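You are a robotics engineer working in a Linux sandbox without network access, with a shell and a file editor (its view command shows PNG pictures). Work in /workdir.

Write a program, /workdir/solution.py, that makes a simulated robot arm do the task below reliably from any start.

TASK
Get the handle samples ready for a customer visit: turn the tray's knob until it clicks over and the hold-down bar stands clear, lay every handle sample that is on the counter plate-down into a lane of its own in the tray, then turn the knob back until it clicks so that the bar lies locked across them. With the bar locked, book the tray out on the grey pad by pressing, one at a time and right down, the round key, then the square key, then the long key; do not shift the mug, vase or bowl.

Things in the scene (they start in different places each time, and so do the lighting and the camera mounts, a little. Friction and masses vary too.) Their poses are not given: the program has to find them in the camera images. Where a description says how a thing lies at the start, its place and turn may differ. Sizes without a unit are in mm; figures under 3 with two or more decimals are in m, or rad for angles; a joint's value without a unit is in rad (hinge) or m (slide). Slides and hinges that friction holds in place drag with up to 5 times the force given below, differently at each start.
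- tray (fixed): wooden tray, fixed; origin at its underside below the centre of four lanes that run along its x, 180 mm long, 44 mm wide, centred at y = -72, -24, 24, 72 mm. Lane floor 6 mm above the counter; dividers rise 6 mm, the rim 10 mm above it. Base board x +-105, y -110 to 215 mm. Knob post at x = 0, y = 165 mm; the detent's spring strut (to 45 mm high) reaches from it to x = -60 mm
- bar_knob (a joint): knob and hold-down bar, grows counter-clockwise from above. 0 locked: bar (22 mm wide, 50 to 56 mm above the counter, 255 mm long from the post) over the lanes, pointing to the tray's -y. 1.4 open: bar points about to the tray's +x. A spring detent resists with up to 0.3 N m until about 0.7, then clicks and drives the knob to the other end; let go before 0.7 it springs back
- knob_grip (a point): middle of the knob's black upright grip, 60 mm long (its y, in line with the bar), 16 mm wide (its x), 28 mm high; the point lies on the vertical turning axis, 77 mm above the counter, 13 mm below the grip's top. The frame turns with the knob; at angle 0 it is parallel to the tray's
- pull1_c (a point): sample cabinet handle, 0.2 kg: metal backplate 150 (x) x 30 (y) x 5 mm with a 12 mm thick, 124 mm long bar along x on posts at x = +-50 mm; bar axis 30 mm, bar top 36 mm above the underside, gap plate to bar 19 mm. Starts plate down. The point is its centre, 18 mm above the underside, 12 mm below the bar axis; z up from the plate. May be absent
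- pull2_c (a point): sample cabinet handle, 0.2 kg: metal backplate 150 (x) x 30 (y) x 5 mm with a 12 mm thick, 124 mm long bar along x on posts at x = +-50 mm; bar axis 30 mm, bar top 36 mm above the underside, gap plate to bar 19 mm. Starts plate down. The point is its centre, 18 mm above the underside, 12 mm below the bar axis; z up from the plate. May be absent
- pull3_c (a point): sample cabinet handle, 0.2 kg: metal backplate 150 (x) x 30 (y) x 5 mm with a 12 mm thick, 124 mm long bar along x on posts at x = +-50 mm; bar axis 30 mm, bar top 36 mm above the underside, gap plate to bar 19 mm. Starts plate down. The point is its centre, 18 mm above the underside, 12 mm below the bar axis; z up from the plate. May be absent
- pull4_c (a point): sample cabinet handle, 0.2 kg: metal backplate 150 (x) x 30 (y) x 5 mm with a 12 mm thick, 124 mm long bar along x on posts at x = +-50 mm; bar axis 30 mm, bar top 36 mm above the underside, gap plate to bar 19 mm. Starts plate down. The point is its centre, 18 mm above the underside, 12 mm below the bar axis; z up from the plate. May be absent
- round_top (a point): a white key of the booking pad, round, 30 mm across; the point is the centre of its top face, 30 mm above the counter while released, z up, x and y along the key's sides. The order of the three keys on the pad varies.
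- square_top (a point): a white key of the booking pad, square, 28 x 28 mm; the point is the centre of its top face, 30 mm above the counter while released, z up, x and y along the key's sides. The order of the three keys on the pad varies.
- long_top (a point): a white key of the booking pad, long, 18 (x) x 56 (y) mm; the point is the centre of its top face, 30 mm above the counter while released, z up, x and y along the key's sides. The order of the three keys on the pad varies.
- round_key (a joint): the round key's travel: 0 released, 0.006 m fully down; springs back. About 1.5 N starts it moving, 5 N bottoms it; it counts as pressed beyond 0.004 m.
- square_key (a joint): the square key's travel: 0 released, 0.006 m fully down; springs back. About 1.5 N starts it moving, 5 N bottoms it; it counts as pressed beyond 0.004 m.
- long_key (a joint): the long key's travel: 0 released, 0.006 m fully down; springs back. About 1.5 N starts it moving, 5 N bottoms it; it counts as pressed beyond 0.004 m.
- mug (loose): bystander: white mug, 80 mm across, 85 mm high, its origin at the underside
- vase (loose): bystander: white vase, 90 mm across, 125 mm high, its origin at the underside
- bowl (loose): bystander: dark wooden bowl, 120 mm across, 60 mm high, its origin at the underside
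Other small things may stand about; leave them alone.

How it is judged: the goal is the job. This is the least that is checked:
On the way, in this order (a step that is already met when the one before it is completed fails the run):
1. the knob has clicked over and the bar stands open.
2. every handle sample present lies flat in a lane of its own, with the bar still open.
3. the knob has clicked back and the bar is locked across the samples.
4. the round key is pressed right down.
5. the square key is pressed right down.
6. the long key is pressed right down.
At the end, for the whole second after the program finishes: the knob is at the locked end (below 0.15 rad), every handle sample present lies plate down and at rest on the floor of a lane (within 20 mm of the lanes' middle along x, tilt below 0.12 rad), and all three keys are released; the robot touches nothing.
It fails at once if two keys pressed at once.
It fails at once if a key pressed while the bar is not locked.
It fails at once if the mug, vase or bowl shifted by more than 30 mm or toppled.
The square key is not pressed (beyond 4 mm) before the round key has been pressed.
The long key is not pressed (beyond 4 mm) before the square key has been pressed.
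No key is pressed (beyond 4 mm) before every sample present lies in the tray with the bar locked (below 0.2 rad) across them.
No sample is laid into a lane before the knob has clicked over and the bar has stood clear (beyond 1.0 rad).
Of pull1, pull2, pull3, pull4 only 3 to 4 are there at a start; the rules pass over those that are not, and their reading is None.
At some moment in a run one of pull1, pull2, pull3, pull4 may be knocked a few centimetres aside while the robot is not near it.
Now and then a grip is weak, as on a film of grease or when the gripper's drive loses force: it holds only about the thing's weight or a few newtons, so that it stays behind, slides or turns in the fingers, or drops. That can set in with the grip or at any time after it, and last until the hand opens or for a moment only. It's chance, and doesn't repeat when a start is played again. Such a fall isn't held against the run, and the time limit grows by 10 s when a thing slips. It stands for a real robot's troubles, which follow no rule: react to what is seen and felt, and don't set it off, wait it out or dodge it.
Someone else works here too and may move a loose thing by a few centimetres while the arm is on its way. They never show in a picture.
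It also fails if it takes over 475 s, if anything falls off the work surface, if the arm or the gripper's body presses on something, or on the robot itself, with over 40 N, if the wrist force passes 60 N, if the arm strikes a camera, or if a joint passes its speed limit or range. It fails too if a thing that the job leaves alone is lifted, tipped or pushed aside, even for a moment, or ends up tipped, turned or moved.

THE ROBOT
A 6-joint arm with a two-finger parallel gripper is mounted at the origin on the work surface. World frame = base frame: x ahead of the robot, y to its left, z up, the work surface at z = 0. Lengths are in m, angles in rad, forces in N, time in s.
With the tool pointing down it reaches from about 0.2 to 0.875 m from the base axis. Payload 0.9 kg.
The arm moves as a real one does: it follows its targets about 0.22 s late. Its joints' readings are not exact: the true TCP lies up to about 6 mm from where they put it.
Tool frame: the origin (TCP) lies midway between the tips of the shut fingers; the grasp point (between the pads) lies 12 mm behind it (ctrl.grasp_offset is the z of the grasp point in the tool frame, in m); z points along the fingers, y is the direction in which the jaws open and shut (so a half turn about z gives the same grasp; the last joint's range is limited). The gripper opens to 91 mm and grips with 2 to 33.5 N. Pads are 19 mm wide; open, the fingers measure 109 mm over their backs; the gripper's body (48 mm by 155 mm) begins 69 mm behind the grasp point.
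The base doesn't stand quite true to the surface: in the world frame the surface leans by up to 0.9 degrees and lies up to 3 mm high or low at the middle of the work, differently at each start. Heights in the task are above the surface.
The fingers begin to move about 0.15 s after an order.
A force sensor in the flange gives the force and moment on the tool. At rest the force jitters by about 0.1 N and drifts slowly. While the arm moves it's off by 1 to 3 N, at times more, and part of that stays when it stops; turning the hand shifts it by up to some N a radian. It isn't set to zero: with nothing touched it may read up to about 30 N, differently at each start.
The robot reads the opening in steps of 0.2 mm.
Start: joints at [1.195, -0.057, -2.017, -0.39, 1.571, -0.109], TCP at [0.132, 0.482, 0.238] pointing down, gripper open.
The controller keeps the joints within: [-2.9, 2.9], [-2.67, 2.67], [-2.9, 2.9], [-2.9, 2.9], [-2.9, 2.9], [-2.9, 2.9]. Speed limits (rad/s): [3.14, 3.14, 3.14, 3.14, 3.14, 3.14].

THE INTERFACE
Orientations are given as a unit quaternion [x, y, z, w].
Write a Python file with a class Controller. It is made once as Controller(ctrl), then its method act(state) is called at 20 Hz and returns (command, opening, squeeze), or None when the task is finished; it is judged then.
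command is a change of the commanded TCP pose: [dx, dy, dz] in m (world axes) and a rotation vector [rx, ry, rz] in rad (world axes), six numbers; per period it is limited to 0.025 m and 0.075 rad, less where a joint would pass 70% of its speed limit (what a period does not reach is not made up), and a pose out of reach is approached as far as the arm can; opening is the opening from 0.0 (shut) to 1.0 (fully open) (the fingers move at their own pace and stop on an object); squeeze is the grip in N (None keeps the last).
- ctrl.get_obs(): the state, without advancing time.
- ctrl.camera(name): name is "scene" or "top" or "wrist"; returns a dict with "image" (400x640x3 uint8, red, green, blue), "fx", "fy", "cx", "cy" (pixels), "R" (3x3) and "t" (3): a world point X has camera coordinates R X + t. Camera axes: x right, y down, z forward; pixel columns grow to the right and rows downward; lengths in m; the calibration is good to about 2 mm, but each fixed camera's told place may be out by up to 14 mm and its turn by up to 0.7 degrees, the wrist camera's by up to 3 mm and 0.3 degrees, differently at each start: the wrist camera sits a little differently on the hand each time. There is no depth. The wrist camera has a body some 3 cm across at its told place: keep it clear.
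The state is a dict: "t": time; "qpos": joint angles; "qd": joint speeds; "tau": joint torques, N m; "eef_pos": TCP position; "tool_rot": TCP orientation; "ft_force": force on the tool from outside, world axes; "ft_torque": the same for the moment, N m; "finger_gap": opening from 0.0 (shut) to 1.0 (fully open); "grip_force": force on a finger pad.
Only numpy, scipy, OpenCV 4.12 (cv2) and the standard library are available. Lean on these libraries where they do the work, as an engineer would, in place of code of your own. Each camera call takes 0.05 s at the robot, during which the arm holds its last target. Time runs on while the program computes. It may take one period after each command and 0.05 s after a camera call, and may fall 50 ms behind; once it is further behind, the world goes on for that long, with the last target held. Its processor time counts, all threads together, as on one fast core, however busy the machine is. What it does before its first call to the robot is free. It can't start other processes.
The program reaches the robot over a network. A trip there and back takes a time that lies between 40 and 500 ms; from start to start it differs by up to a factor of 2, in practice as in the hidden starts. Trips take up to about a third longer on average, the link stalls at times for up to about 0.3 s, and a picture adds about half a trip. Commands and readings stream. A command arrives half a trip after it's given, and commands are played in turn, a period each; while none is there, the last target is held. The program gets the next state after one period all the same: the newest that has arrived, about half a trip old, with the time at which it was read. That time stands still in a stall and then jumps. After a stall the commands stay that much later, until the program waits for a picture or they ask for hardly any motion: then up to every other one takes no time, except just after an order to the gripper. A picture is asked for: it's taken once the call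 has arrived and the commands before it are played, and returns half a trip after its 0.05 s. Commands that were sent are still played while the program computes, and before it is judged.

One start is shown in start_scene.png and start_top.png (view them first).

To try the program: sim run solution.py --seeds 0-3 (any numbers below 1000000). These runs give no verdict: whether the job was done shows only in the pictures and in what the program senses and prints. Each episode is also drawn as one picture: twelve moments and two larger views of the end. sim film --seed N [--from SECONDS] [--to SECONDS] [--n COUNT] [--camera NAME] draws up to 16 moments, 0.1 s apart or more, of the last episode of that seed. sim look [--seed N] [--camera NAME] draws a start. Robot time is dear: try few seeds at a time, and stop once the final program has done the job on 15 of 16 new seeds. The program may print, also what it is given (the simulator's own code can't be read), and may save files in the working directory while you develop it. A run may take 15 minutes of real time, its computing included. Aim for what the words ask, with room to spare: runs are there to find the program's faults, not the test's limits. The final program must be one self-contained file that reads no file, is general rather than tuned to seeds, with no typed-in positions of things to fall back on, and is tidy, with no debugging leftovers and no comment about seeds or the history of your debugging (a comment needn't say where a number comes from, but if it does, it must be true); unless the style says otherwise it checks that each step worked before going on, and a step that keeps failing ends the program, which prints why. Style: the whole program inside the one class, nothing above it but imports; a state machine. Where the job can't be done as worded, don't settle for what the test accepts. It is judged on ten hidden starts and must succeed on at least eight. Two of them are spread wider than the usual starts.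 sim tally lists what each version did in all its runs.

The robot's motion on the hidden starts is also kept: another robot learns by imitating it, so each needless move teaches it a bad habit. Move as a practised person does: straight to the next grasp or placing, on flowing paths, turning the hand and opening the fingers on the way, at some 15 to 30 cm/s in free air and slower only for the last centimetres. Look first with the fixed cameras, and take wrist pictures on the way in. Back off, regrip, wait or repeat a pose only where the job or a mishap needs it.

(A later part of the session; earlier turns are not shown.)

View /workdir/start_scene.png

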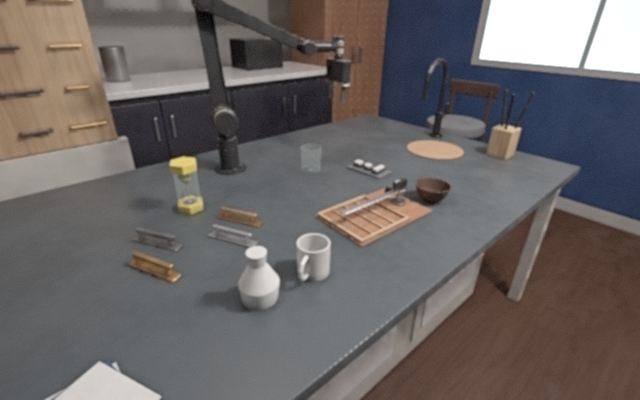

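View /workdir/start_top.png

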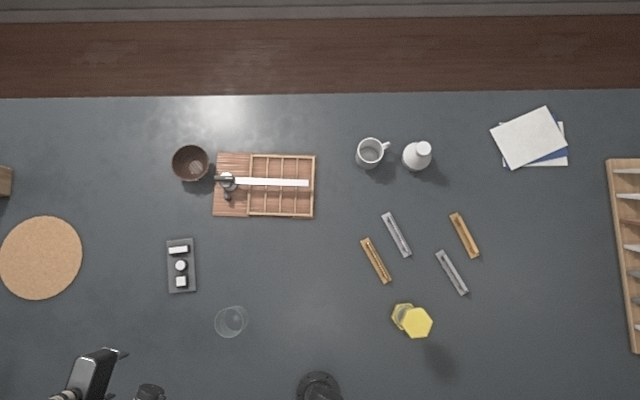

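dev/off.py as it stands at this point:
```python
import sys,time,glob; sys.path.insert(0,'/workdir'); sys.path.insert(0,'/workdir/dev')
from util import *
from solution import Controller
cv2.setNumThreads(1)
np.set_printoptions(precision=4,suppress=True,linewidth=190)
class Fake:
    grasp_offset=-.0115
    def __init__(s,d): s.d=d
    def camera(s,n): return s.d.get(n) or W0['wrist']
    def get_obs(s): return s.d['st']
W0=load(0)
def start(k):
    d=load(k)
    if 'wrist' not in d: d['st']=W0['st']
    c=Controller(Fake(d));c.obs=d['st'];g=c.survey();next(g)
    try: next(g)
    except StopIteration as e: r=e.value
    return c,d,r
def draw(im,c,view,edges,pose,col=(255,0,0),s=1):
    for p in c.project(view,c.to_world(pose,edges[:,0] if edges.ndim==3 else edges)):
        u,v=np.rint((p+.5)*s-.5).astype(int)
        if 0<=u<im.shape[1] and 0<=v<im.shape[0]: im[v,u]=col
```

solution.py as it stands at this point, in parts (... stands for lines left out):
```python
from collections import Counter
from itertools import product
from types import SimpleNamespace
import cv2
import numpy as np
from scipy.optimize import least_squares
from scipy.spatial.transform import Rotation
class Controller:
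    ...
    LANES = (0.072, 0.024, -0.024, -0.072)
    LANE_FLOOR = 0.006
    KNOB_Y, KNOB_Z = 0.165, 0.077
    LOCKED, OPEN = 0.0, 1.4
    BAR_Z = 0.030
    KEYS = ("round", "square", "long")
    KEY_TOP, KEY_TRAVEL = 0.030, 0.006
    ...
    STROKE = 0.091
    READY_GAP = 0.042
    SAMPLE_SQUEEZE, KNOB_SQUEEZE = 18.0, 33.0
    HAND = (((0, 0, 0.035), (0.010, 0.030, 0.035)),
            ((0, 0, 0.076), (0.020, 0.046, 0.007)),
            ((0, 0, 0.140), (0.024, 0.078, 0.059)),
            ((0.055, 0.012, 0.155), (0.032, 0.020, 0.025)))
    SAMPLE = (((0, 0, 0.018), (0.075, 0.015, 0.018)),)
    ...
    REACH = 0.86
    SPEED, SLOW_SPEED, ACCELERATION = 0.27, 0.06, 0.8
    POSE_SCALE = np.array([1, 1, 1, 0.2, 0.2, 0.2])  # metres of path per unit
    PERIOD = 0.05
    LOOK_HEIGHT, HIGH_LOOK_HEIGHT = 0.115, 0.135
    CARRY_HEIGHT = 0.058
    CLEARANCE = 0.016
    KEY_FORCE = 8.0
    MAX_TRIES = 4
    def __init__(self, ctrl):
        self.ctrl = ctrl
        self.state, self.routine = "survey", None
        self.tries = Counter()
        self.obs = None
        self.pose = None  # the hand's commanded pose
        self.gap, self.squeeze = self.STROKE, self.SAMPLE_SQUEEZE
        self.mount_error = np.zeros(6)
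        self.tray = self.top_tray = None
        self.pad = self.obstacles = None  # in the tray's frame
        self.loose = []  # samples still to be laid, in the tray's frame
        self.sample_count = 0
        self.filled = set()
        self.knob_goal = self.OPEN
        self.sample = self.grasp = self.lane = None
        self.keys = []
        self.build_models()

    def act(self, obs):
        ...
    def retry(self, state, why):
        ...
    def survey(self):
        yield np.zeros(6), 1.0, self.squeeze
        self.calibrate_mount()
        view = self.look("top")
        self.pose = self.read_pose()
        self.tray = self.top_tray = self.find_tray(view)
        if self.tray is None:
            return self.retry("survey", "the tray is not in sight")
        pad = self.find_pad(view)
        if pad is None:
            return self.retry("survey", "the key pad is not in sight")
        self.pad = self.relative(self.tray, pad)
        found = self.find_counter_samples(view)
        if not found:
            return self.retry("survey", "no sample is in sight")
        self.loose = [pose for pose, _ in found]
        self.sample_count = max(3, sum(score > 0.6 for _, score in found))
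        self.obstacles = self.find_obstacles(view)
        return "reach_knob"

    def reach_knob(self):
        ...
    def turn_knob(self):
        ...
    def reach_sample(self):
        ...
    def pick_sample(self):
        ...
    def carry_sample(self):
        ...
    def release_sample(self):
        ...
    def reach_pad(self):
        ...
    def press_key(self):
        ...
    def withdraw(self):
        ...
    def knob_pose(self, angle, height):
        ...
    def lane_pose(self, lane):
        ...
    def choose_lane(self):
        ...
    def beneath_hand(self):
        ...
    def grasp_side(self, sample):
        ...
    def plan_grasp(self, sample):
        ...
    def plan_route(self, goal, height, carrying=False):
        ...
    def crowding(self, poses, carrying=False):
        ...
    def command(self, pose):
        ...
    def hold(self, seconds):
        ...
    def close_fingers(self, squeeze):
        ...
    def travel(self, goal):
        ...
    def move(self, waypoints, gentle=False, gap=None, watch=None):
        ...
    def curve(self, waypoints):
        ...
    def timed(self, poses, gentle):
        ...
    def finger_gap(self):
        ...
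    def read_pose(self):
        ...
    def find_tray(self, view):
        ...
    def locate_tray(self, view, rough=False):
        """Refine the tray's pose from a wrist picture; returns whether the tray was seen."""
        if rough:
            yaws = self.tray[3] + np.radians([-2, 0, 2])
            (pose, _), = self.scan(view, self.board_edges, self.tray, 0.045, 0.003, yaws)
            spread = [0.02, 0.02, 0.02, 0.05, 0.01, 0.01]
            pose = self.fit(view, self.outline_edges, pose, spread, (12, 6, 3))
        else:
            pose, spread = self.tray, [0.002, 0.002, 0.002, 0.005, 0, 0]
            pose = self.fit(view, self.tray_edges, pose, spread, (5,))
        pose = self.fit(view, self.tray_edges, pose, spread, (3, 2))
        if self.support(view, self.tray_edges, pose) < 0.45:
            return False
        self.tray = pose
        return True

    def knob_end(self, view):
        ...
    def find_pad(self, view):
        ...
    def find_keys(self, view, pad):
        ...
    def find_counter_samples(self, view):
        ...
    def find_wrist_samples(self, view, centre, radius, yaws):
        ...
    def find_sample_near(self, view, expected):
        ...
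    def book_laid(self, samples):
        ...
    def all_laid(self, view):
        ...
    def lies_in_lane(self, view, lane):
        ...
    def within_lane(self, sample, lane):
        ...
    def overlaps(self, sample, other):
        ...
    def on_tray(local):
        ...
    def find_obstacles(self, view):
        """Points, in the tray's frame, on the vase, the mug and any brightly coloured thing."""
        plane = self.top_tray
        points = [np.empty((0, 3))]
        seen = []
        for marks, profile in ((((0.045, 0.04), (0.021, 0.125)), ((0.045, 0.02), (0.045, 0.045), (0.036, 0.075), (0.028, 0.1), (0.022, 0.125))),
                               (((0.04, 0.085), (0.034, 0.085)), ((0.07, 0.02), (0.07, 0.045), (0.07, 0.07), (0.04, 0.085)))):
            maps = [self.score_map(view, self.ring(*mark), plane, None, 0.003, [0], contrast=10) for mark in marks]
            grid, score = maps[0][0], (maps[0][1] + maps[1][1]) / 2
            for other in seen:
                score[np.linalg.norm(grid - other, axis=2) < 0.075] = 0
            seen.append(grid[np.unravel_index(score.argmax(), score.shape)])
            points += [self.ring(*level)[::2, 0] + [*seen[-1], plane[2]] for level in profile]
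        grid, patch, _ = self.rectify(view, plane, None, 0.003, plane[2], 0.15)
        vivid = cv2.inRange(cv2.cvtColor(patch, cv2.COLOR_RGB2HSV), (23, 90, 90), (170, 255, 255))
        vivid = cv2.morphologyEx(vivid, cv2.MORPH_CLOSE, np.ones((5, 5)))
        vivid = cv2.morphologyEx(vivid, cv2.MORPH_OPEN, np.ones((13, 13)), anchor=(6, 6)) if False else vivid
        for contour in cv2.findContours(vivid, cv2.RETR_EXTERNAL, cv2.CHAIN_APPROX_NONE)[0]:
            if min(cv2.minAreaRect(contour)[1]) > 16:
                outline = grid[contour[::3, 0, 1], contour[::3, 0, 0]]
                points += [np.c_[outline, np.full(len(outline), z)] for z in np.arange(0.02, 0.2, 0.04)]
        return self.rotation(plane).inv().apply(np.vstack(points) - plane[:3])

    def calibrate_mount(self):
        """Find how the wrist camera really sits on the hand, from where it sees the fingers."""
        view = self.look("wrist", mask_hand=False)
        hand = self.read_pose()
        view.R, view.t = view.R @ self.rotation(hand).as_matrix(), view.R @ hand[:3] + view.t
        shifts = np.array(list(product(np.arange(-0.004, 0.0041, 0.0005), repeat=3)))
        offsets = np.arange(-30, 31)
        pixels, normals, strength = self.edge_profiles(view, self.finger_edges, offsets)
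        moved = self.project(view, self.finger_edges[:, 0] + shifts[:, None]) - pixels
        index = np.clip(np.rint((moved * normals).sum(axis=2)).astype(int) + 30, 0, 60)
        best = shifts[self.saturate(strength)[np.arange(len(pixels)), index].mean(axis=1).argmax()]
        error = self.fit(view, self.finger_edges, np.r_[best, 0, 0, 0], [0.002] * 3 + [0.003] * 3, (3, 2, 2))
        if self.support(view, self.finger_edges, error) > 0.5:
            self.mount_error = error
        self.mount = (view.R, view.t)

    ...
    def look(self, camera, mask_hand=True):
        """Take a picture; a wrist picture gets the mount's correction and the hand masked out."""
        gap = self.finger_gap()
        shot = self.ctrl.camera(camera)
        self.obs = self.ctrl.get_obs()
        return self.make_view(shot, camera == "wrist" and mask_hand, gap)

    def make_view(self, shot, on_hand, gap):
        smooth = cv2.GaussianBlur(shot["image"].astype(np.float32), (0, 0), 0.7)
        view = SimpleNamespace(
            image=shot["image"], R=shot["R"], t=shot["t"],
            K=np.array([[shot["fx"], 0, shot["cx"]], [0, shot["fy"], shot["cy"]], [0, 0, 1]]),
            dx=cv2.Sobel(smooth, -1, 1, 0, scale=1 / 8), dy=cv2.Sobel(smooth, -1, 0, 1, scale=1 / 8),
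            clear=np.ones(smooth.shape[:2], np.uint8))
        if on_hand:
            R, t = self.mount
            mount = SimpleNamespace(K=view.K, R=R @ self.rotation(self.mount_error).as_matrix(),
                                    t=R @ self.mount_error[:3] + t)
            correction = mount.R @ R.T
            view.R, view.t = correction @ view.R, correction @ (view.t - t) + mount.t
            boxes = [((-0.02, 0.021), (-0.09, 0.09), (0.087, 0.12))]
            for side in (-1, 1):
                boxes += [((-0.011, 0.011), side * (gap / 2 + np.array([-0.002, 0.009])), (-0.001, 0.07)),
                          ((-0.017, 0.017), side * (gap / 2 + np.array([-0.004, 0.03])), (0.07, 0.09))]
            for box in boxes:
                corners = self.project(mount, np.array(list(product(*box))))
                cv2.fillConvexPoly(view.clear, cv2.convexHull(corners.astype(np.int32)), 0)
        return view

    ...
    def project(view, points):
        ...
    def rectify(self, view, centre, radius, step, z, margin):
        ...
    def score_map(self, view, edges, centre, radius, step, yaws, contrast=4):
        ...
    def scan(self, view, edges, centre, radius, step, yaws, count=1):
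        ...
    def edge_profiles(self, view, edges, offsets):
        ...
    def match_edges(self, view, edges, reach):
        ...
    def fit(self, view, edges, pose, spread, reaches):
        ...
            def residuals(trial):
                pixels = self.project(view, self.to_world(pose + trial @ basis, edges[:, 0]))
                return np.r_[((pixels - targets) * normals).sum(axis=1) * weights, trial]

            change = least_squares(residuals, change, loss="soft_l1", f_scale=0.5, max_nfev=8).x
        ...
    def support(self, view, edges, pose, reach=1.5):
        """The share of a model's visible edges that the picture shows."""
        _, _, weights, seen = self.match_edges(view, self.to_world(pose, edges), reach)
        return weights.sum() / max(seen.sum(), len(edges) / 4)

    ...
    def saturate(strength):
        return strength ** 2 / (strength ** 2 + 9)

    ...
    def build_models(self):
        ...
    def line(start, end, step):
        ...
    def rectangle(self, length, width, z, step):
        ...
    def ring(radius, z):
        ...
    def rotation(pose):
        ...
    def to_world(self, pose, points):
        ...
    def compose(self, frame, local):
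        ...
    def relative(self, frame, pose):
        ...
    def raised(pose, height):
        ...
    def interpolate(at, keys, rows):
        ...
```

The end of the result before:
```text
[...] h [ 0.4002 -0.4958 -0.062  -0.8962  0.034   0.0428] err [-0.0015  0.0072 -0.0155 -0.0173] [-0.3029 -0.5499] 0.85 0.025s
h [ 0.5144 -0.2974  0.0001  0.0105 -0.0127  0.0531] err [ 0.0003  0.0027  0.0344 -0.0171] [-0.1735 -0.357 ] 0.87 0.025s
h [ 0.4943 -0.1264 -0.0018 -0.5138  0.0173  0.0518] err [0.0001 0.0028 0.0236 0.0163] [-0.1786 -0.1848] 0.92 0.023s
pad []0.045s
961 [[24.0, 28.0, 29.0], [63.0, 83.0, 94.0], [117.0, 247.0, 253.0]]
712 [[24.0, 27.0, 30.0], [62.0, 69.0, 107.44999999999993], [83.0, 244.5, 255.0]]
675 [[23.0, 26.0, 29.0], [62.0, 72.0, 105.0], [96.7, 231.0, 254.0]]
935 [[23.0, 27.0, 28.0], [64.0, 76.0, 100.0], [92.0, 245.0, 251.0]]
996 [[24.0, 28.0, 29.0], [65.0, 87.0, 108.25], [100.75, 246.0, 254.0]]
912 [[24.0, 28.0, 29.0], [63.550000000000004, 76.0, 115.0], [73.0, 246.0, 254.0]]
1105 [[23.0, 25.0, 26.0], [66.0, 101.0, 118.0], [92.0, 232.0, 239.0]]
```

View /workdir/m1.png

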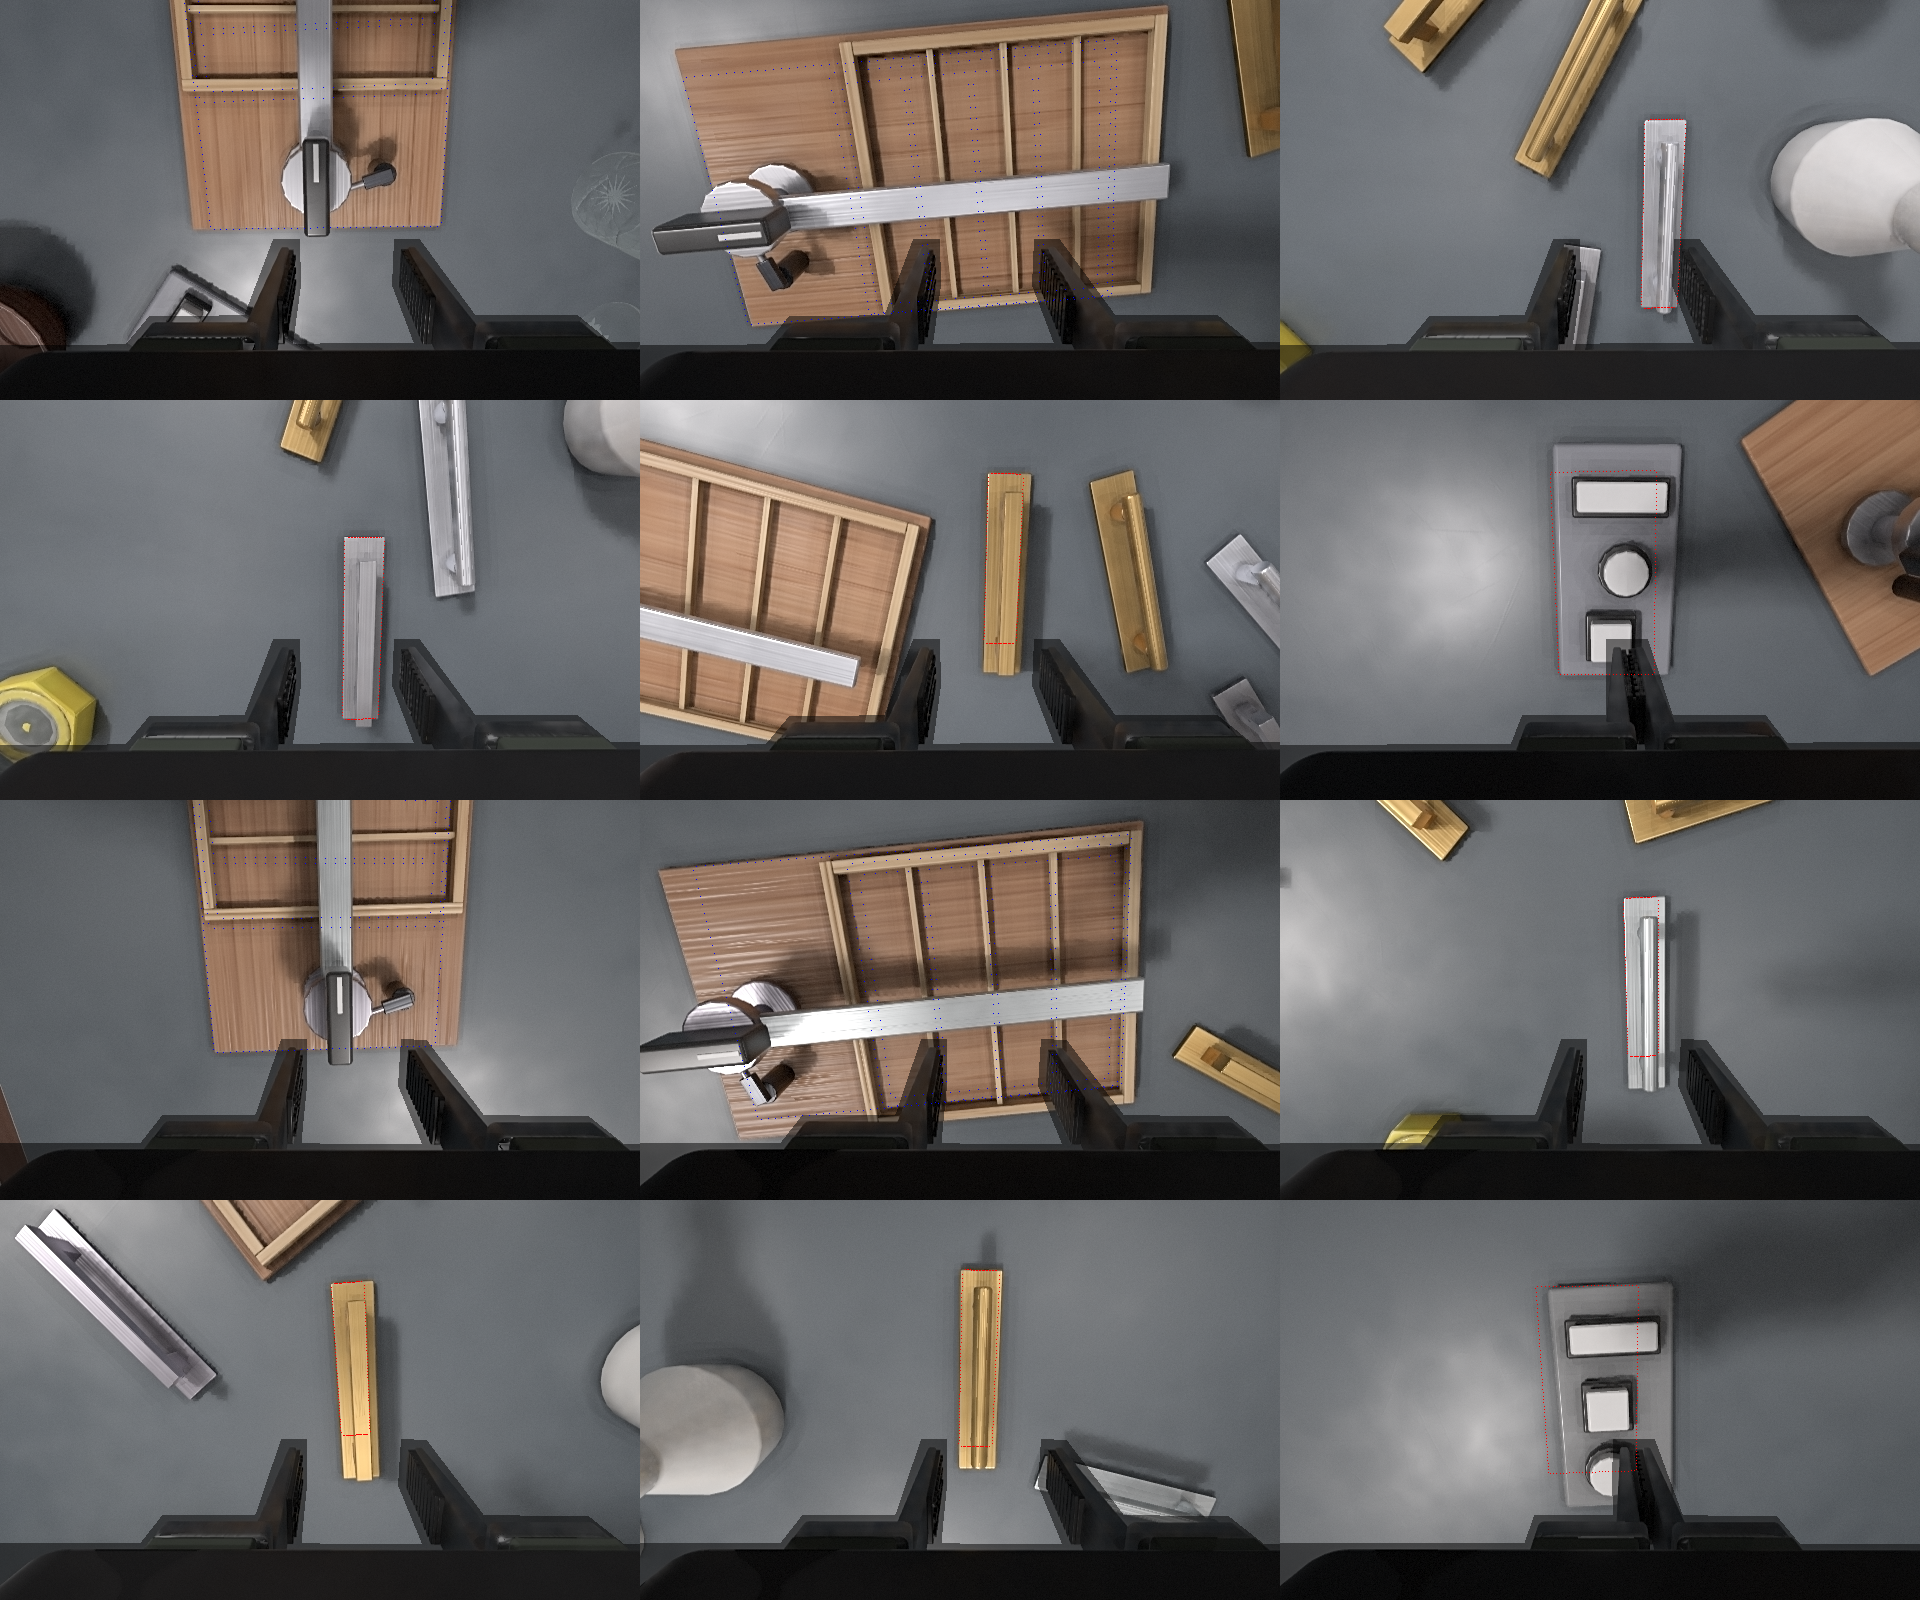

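```bash
cd /workdir; python3 - <<'E'
s=open('solution.py').read()
s=s.replace('''            yaws = self.tray[3] + np.radians([-2, 0, 2])
            (pose, _), = self.scan(view, self.board_edges, self.tray, 0.045, 0.003, yaws)
            spread = [0.02, 0.02, 0.02, 0.05, 0.01, 0.01]
            pose = self.fit(view, self.outline_edges, pose, spread, (12, 6, 3))
''','''            wood, yaws = self.wood_view(view), self.tray[3] + np.radians([-2, 0, 2])
            (pose, _), = self.scan(wood, self.outline_edges, self.tray * [1, 1, 0, 1, 1, 1], 0.045, 0.004, yaws)
            spread = [0.02, 0.02, 0.01, 0.05, 0.005, 0.005]
            pose = self.fit(wood, self.outline_edges, pose, spread, (16, 8, 3))
''')
s=s.replace('''    def make_view(self, shot, on_hand, gap):
        smooth = cv2.GaussianBlur(shot["image"].astype(np.float32), (0, 0), 0.7)
        view = SimpleNamespace(
            image=shot["image"], R=shot["R"], t=shot["t"],
            K=np.array([[shot["fx"], 0, shot["cx"]], [0, shot["fy"], shot["cy"]], [0, 0, 1]]),
            dx=cv2.Sobel(smooth, -1, 1, 0, scale=1 / 8), dy=cv2.Sobel(smooth, -1, 0, 1, scale=1 / 8),
            clear=np.ones(smooth.shape[:2], np.uint8))
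''','''    def wood_view(self, view):
        """The view in red minus blue, where the tray's outline is the one strong edge."""
        warmth = cv2.transform(view.image, np.tile([1.0, 0, -1, 64], (3, 1)))
        return SimpleNamespace(**{**vars(view), **self.with_gradients(warmth)})

    @staticmethod
    def with_gradients(image):
        smooth = cv2.GaussianBlur(image.astype(np.float32), (0, 0), 0.7)
        return {"image": image, "dx": cv2.Sobel(smooth, -1, 1, 0, scale=1 / 8), "dy": cv2.Sobel(smooth, -1, 0, 1, scale=1 / 8)}

    def make_view(self, shot, on_hand, gap):
        view = SimpleNamespace(
            **self.with_gradients(shot["image"]), R=shot["R"], t=shot["t"],
            K=np.array([[shot["fx"], 0, shot["cx"]], [0, shot["fy"], shot["cy"]], [0, 0, 1]]),
            clear=np.ones(shot["image"].shape[:2], np.uint8))
''')
s=s.replace('''                return np.r_[((pixels - targets) * normals).sum(axis=1) * weights, trial]

            change = least_squares(residuals, change, loss="soft_l1", f_scale=0.5, max_nfev=8).x''','''                return np.r_[weights * np.arcsinh(3 * ((pixels - targets) * normals).sum(axis=1)) / 3, trial]

            change = least_squares(residuals, change, max_nfev=8).x''')
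s=s.replace('''        _, _, weights, seen = self.match_edges(view, self.to_world(pose, edges), reach)
        return weights.sum() / max(seen.sum(), len(edges) / 4)''','''        edges = self.to_world(pose, edges)
        targets, _, weights, seen = self.match_edges(view, edges, 4)
        close = np.linalg.norm(targets - self.project(view, edges[:, 0]), axis=1) < reach
        return (weights * close).sum() / max(seen.sum(), len(edges) / 4)''')
s=s.replace("strength ** 2 + 9)","strength ** 2 + 25)")
open('solution.py','w').write(s)
E
cd dev; sed -i '/^hs=/,$d' t_wrist.py; OMP_NUM_THREADS=1 OPENBLAS_NUM_THREADS=1 python3 t_wrist.py
```

View /workdir/m1.png

```text
top tray [ 0.4675  0.0769 -0.0241  0.0024  0.      0.    ]
knob True [ 0.4855  0.0576  0.0045  0.0067 -0.0044 -0.0001] 0.63 0.0 0.052s
knob2 True [ 0.4853  0.0577  0.0046  0.0062 -0.0051 -0.0007] 0.58 0.0 0.052s
tray True [ 0.4835  0.0552  0.0033  0.0094 -0.0188  0.012 ] 0.68 0.0 [np.False_, np.False_, np.False_, np.False_] [array([ 0.4434,  0.0781,  0.0066, -1.5621,  0.0122,  0.0187]), array([ 0.4973,  0.0787,  0.0081, -1.5653,  0.0122,  0.0187]), array([ 0.5593,  0.0792,  0.0095, -1.5602,  0.0122,  0.0187])]0.285s
h [ 0.5847 -0.3318 -0.0006  1.0692 -0.0019 -0.0039] err [-0.0071  0.002  -0.0056 -0.0171] [ 0.1036 -0.3921] 0.89 0.022s
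h [ 0.4732 -0.3807 -0.0031  0.9105 -0.0027 -0.0034] err [-0.0077 -0.0014 -0.0076  0.0336] [-0.0075 -0.4368] 0.88 0.024s
h [ 0.5581 -0.1205 -0.0002  0.2595 -0.0042 -0.0012] err [-0.0057 -0.0026 -0.0051  0.0109] [ 0.0771 -0.176 ] 0.84 0.024s
pad [('round', array([-0.0013, -0.0118,  0.03  ])), ('square', array([-0.0501, -0.0023,  0.0302])), ('long', array([ 0.0473, -0.0083,  0.0298]))]0.047s
top tray [ 0.6328 -0.0245 -0.0254 -0.0997  0.      0.    ]
knob True [ 0.6377 -0.0259  0.0023 -0.0784 -0.0042  0.0006] 0.63 0.0 0.053s
knob2 True [ 0.6375 -0.0258  0.0023 -0.0786 -0.0043  0.0002] 0.62 0.0 0.051s
tray True [ 0.6351 -0.0283  0.0008 -0.0771 -0.0057  0.0132] 0.68 0.0 [np.False_, np.False_, np.False_, np.False_] [array([ 0.6452, -0.0627,  0.0041,  1.4851, -0.0131, -0.0058]), array([ 0.6525,  0.0427,  0.0012,  1.4959, -0.0131, -0.0058]), array([ 0.7092, -0.0622, -0.0003,  1.492 , -0.0131, -0.0058])]0.284s
h [ 0.3746 -0.4349 -0.0047  0.1432 -0.0042 -0.0003] err [-0.007   0.001  -0.0057  0.0173] [-0.2232 -0.4288] 0.92 0.026s
h [ 0.5203 -0.2328 -0.0027  0.9119 -0.0029 -0.0031] err [-0.004  -0.001  -0.0045  0.018 ] [-0.0969 -0.2142] 0.85 0.025s
h [ 0.5257 -0.476  -0.0035 -1.1752 -0.0013  0.004 ] err [-0.0069  0.0047 -0.0052  0.0253] [-0.0692 -0.4617] 0.95 0.024s
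pad []0.020s
top tray [ 0.661   0.0743 -0.0171  0.0858  0.      0.    ]
knob True [ 0.6574  0.0702 -0.0014  0.0893 -0.002  -0.0096] 0.62 0.0 0.052s
knob2 True [ 0.6573  0.0703 -0.0013  0.0897 -0.002  -0.0108] 0.62 0.0 0.053s
tray True [ 0.6556  0.0682 -0.0014  0.0903 -0.0025 -0.0127] 0.68 0.0 [np.False_, np.False_, np.False_, np.False_] [array([ 0.6667,  0.0414, -0.0025, -1.4818, -0.0127,  0.0027]), array([ 0.7373,  0.1021, -0.0046, -1.4816, -0.0127,  0.0027])]0.305s
h [ 0.4017 -0.493   0.0053 -0.8929 -0.0093 -0.0033] err [-0.0097  0.0099  0.0021 -0.0237] [-0.2962 -0.5489] 0.89 0.026s
h [ 0.5144 -0.2975  0.0025  0.0085 -0.0025 -0.0095] err [-0.0073  0.004   0.0008 -0.0299] [-0.1684 -0.3582] 0.88 0.025s
h [ 0.4944 -0.1266  0.     -0.5133 -0.0072 -0.0068] err [-0.0056  0.004   0.      0.0068] [-0.1746 -0.186 ] 0.88 0.023s
pad []0.049s
```

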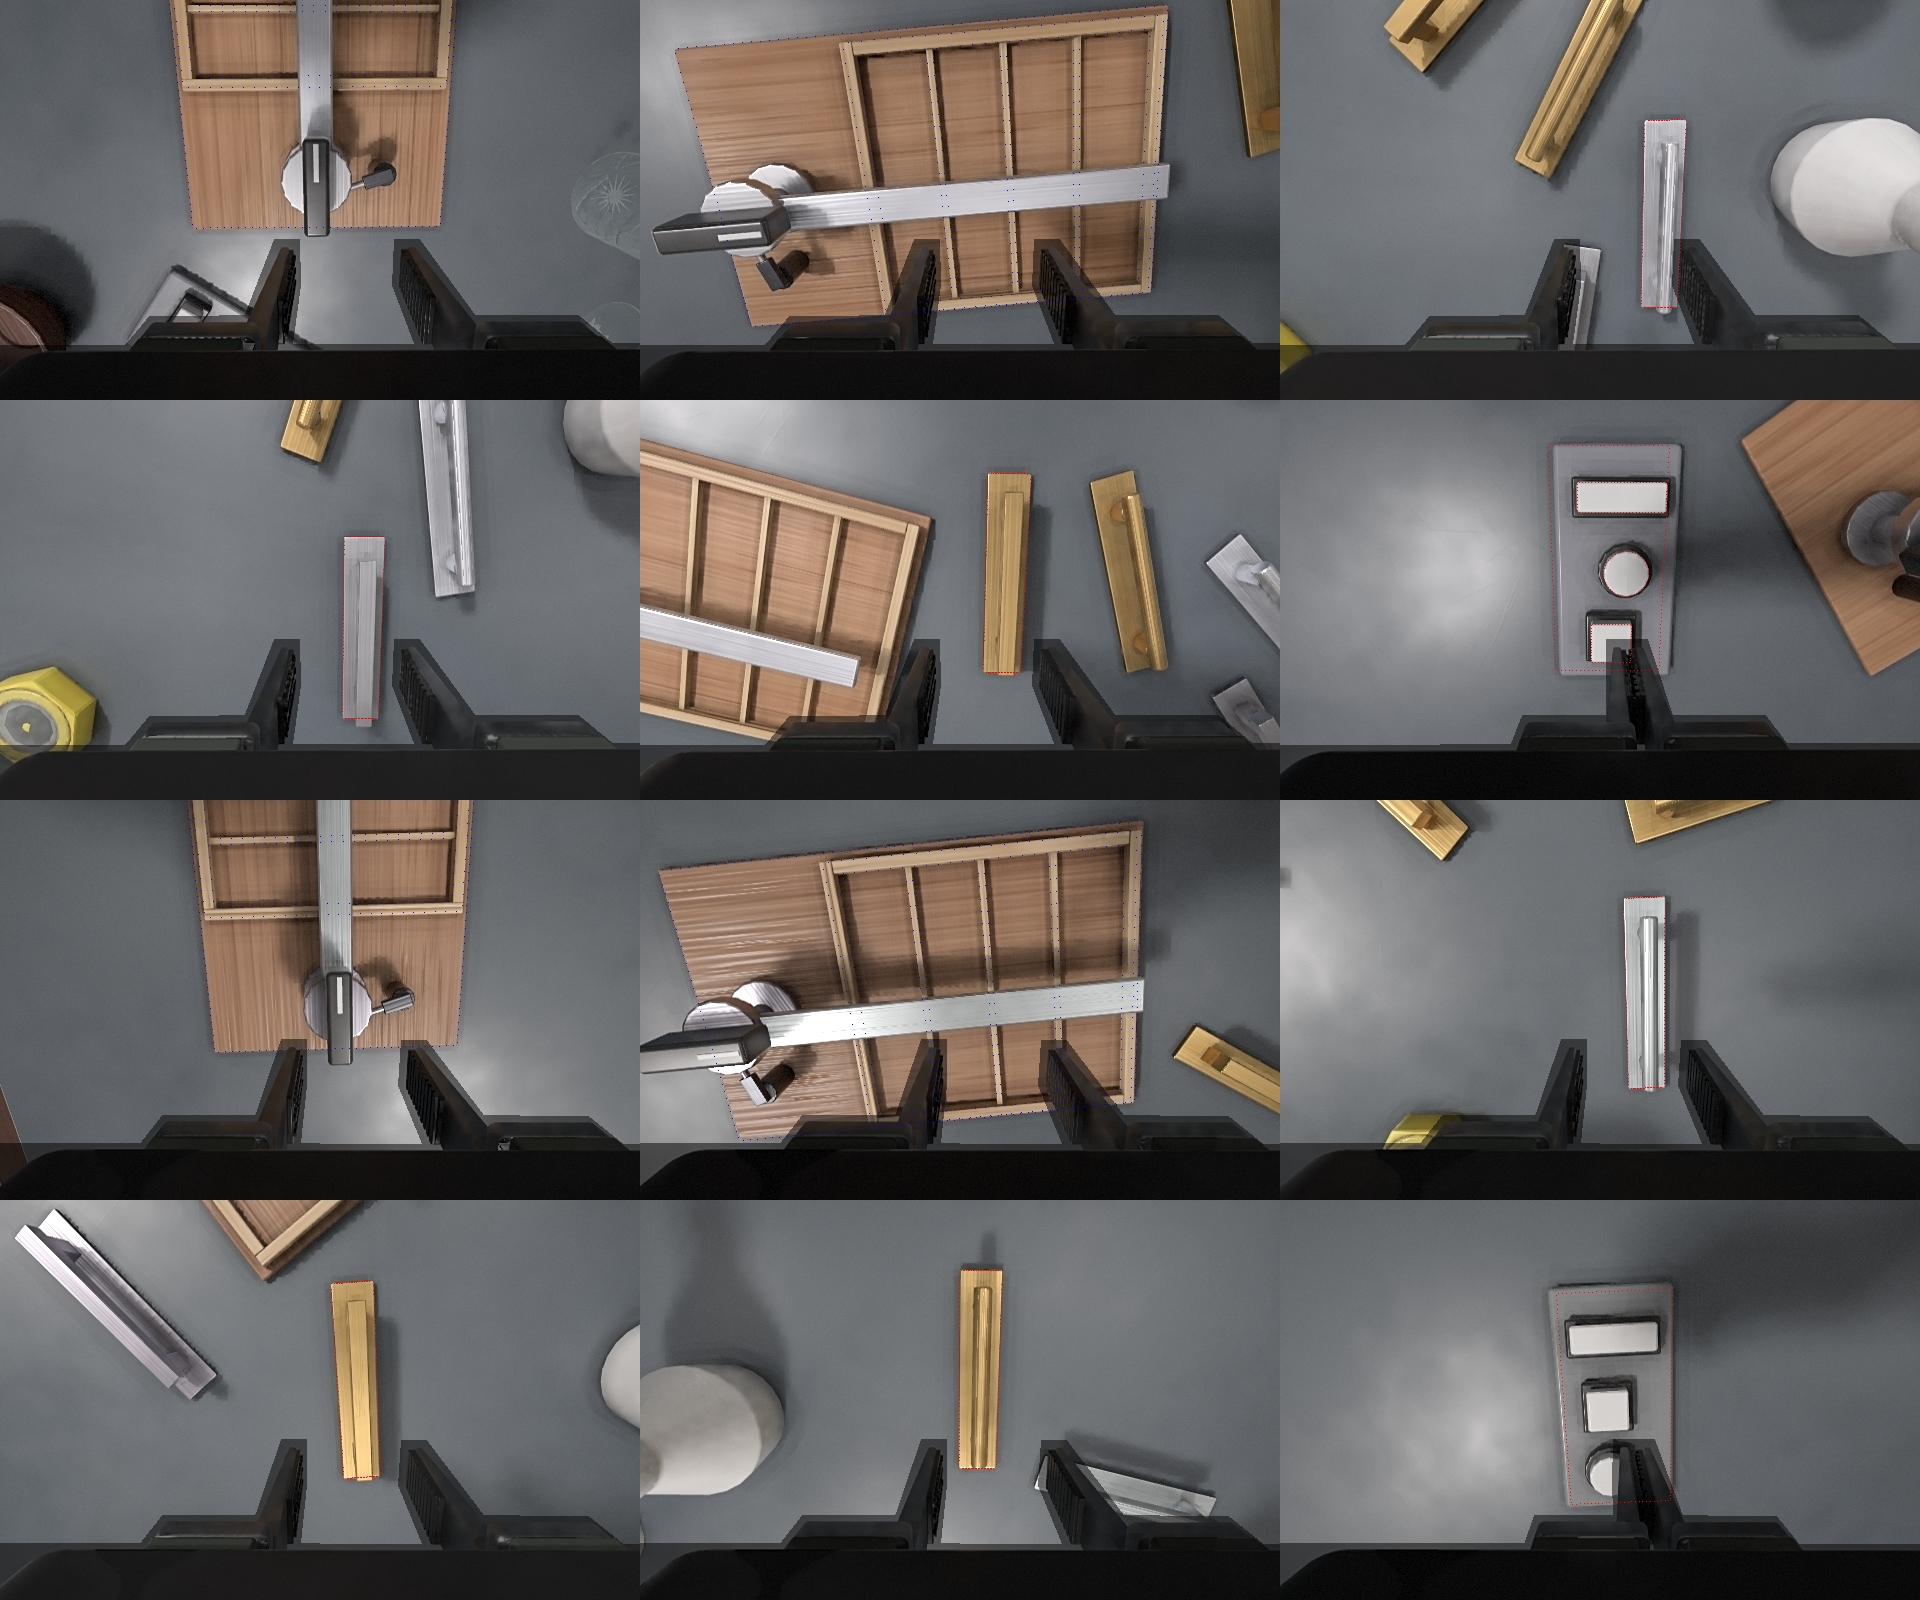

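```bash
cd /workdir/dev; cat > t_ba.py <<'E'
from off import *
from scipy.optimize import least_squares
O=[]
for j,(k,f) in enumerate(zip((24,5,37),sorted(glob.glob('../data/p1_*')))):
    c,d,r=start(k);o,log,pics=pickle.load(open(f,'rb'))
    for tag,shot,st,p,yaw,op in pics:
        if tag in('knob','knob2','tray'):
            v=c.make_view(shot,True,op*.091);c.tray=c.top_tray;c.locate_tray(v,True)
            t,n,w,seen=c.match_edges(v,c.to_world(c.tray,c.tray_edges),2.5);O.append((j,v,c.tray.copy(),t,n,w))
E=c.tray_edges
# group ids
d=E[:,1]-E[:,0];ax=np.abs(d[:,0])>np.abs(d[:,1]);key=[('y' if a else 'x',round(p[1 if a else 0]*1e3),round(p[2]*1e3)) for a,p in zip(ax,E[:,0])]
U=sorted(set(key));gid=np.array([U.index(k) for k in key])
for g,u in enumerate(U):
    row=[]
    for j,v,p,t,n,w in O:
        P=c.to_world(p,E[:,0]);uv=c.project(v,P);e=c.project(v,c.to_world(p,E[:,0]+([0,.001,0] if u[0]=='y' else [.001,0,0])))-uv
        r=((t-uv)*n).sum(1)/(e*n).sum(1);m=(gid==g)&(w>.3);row.append(np.median(r[m]) if m.sum()>4 else np.nan)
    print(u,np.round(row,1))
def res(x,shared,mask):
    f,cx,cy,k1=x[:4]*mask;out=[]
    for i,(j,v,p,t,n,w) in enumerate(O):
        q=O[3*j][2]+x[4+6*j:10+6*j] if shared else p+x[4+6*i:10+6*i]
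        X=c.to_world(q,E[:,0])@v.R.T+v.t;u=X[:,:2]/X[:,2:];u=u*(1+k1*(u**2).sum(1,keepdims=True))
        uv=u*v.K[0,0]*(1+f)+v.K[:2,2]+np.array([cx,cy])*371;out.append(w*np.arcsinh(2*((uv-t)*n).sum(1))/2)
    return np.concatenate(out)
for shared in(0,1):
  for mask in([0,0,0,0],[0,0,0,1],[1,0,0,1],[0,1,1,1],[1,1,1,1]):
    s=least_squares(res,np.zeros(4+54),args=(shared,np.array(mask)),x_scale=.01,max_nfev=30);print(shared,mask,round(s.cost,1),s.x[:4]*mask*[1,371,371,1])
E
OMP_NUM_THREADS=1 OPENBLAS_NUM_THREADS=1 python3 t_ba.py
```

```text
('x', -105, 6) [0.4 0.5 0.4 0.3 0.3 0.1 0.5 0.7 0.1]
('x', -98, 16) [-0.2 -0.2 -0.7 -0.1 -0.1 -0.8 -0.3 -0.3 -0.4]
('x', -90, 16) [-0.6 -0.4 -0.7 -0.6 -0.5 -0.6 -0.7 -0.8 -0.6]
('x', 90, 16) [0.3 0.3 0.2 0.4 0.5 0.2 0.9 0.9 0.5]
('x', 98, 16) [-0.   0.  -0.  -0.  -0.   0.3  0.4  0.3  0.2]
('x', 105, 6) [-0.1 -0.1 -0.  -0.2 -0.3 -0.1 -0.2 -0.2 -0.1]
('y', -110, 6) [nan nan 0.1 nan nan 0.3 nan nan 0.4]
('y', -102, 16) [nan nan 1.4 nan nan nan nan nan 0.3]
('y', -94, 16) [nan nan 1.1 nan nan 0.3 nan nan 0. ]
('y', -50, 12) [ nan  nan -0.8  nan  nan -0.9  nan  nan -1. ]
('y', -46, 12) [ nan  nan -0.1  nan  nan -0.2  nan  nan -0.4]
('y', -2, 12) [ nan  nan -0.4  nan  nan -0.4  nan  nan -0.2]
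('y', 2, 12) [ nan  nan  0.1  nan  nan -0.2  nan  nan  0.1]
('y', 46, 12) [-0.1  0.2 -0.  -0.6 -0.7  0.  -0.2 -0.2  0.2]
('y', 50, 12) [ 0.  -0.1  0.1 -0.3 -0.2  0.1  0.4  0.4  0.3]
('y', 94, 16) [-1.7  1.7  0.2  1.6  1.6 -0.1 -1.3 -1.  -0.3]
('y', 102, 16) [ 0.1  0.3  0.5  1.7  1.6 -0.1  0.   0.2  0.3]
('y', 215, 6) [ 0.2  0.1 -0.   0.   0.2  0.1  0.1  0.  -0.2]
0 [0, 0, 0, 0] 211.8 [0. 0. 0. 0.]
0 [0, 0, 0, 1] 208.8 [ 0.      0.      0.     -0.0082]
0 [1, 0, 0, 1] 182.1 [-0.0608 -0.     -0.     -0.0044]
0 [0, 1, 1, 1] 191.7 [ 0.     -0.9701  6.9133 -0.0079]
0 [1, 1, 1, 1] 180.4 [-0.0849 -1.0195 -3.6839 -0.003 ]
1 [0, 0, 0, 0] 595.9 [0. 0. 0. 0.]
1 [0, 0, 0, 1] 477.5 [ 0.      0.      0.     -0.0414]
1 [1, 0, 0, 1] 228.0 [-0.0359  0.     -0.     -0.001 ]
1 [0, 1, 1, 1] 250.6 [0.     0.1568 3.2633 0.0034]
1 [1, 1, 1, 1] 226.9 [-0.0436  0.0456 -0.7383 -0.0024]
/workdir/dev/t_ba.py:18: RuntimeWarning: divide by zero encountered in divide
  r=((t-uv)*n).sum(1)/(e*n).sum(1);m=(gid==g)&(w>.3);row.append(np.median(r[m]) if m.sum()>4 else np.nan)
```

```bash
cd /workdir; python3 - <<'E'
s=open('solution.py').read()
s=s.replace("(23, 90, 90)","(22, 50, 70)")
s=s.replace("        vivid = cv2.morphologyEx(vivid, cv2.MORPH_OPEN, np.ones((13, 13)), anchor=(6, 6)) if False else vivid\n","")
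open('solution.py','w').write(s)
E
mkdir -p logs; cat > dev/tail.py <<'E'


Base = Controller
import pickle, hashlib
class Controller(Base):
    def __init__(s, ctrl):
        s.log=[];s.pics=[];s.tag=None
        super().__init__(ctrl)
    def make_view(s, shot, *a):
        s.pics.append(dict(state=s.state,shot=shot,args=a,i=len(s.log),t=s.obs['t'],obs=s.obs,vars={k:__import__('copy').deepcopy(getattr(s,k,None)) for k in ('pose','tray','top_tray','pad','loose','filled','lane','sample','grasp','mount','mount_error','knob_goal','sample_count','obstacles')}))
        if s.tag is None: s.tag=hashlib.md5(shot['image'].tobytes()).hexdigest()[:8]
        return super().make_view(shot,*a)
    def act(s, obs):
        r=super().act(obs)
        s.log.append((s.state,obs,None if s.pose is None else s.pose.copy(),s.gap))
        if r is None or len(s.log)%400==0: 
            pickle.dump((s.log,s.pics),open(f'/workdir/logs/tmp_{s.tag}.pkl','wb'))
            if r is None or len(s.log)==400: print('TAG',s.tag)
        return r
E
cat > dev/run.sh <<'E'
#!/bin/bash
cd /workdir; cat solution.py dev/tail.py > dev/logged.py
sim run dev/logged.py --seeds $1 > /tmp/o.txt; grep -v TAG /tmp/o.txt
python3 - <<'P'
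import re,os
for b in re.split(r'(?m)^(?=seed \d+:)',open('/tmp/o.txt').read()):
    m=re.match(r'seed (\d+):.*?TAG (\w+)',b,re.S)
    if m: os.rename(f'/workdir/logs/tmp_{m[2]}.pkl',f'/workdir/logs/{m[1]}.pkl')
P
E
chmod +x dev/run.sh; dev/run.sh 3
```

```text
seed 3: stopped at 39.91 s: the force at the wrist passed 60 N (39.91 s, 1.78 s of it while the program computed)
  peaks (forces smoothed over 0.04 s; joint_speed as a share of its limit): {'wrist_N': 60.69, 'joint_speed': 0.44}; upsets: ['pull1 was moved 25 mm at 13.4 s']
  printed:
    9.6 s: the knob did not click over; trying again.
    36.2 s: not every sample lies in a lane; trying again.
seed 3 drawn, picture: /workdir/pics/film_144_3.png
1 run
```

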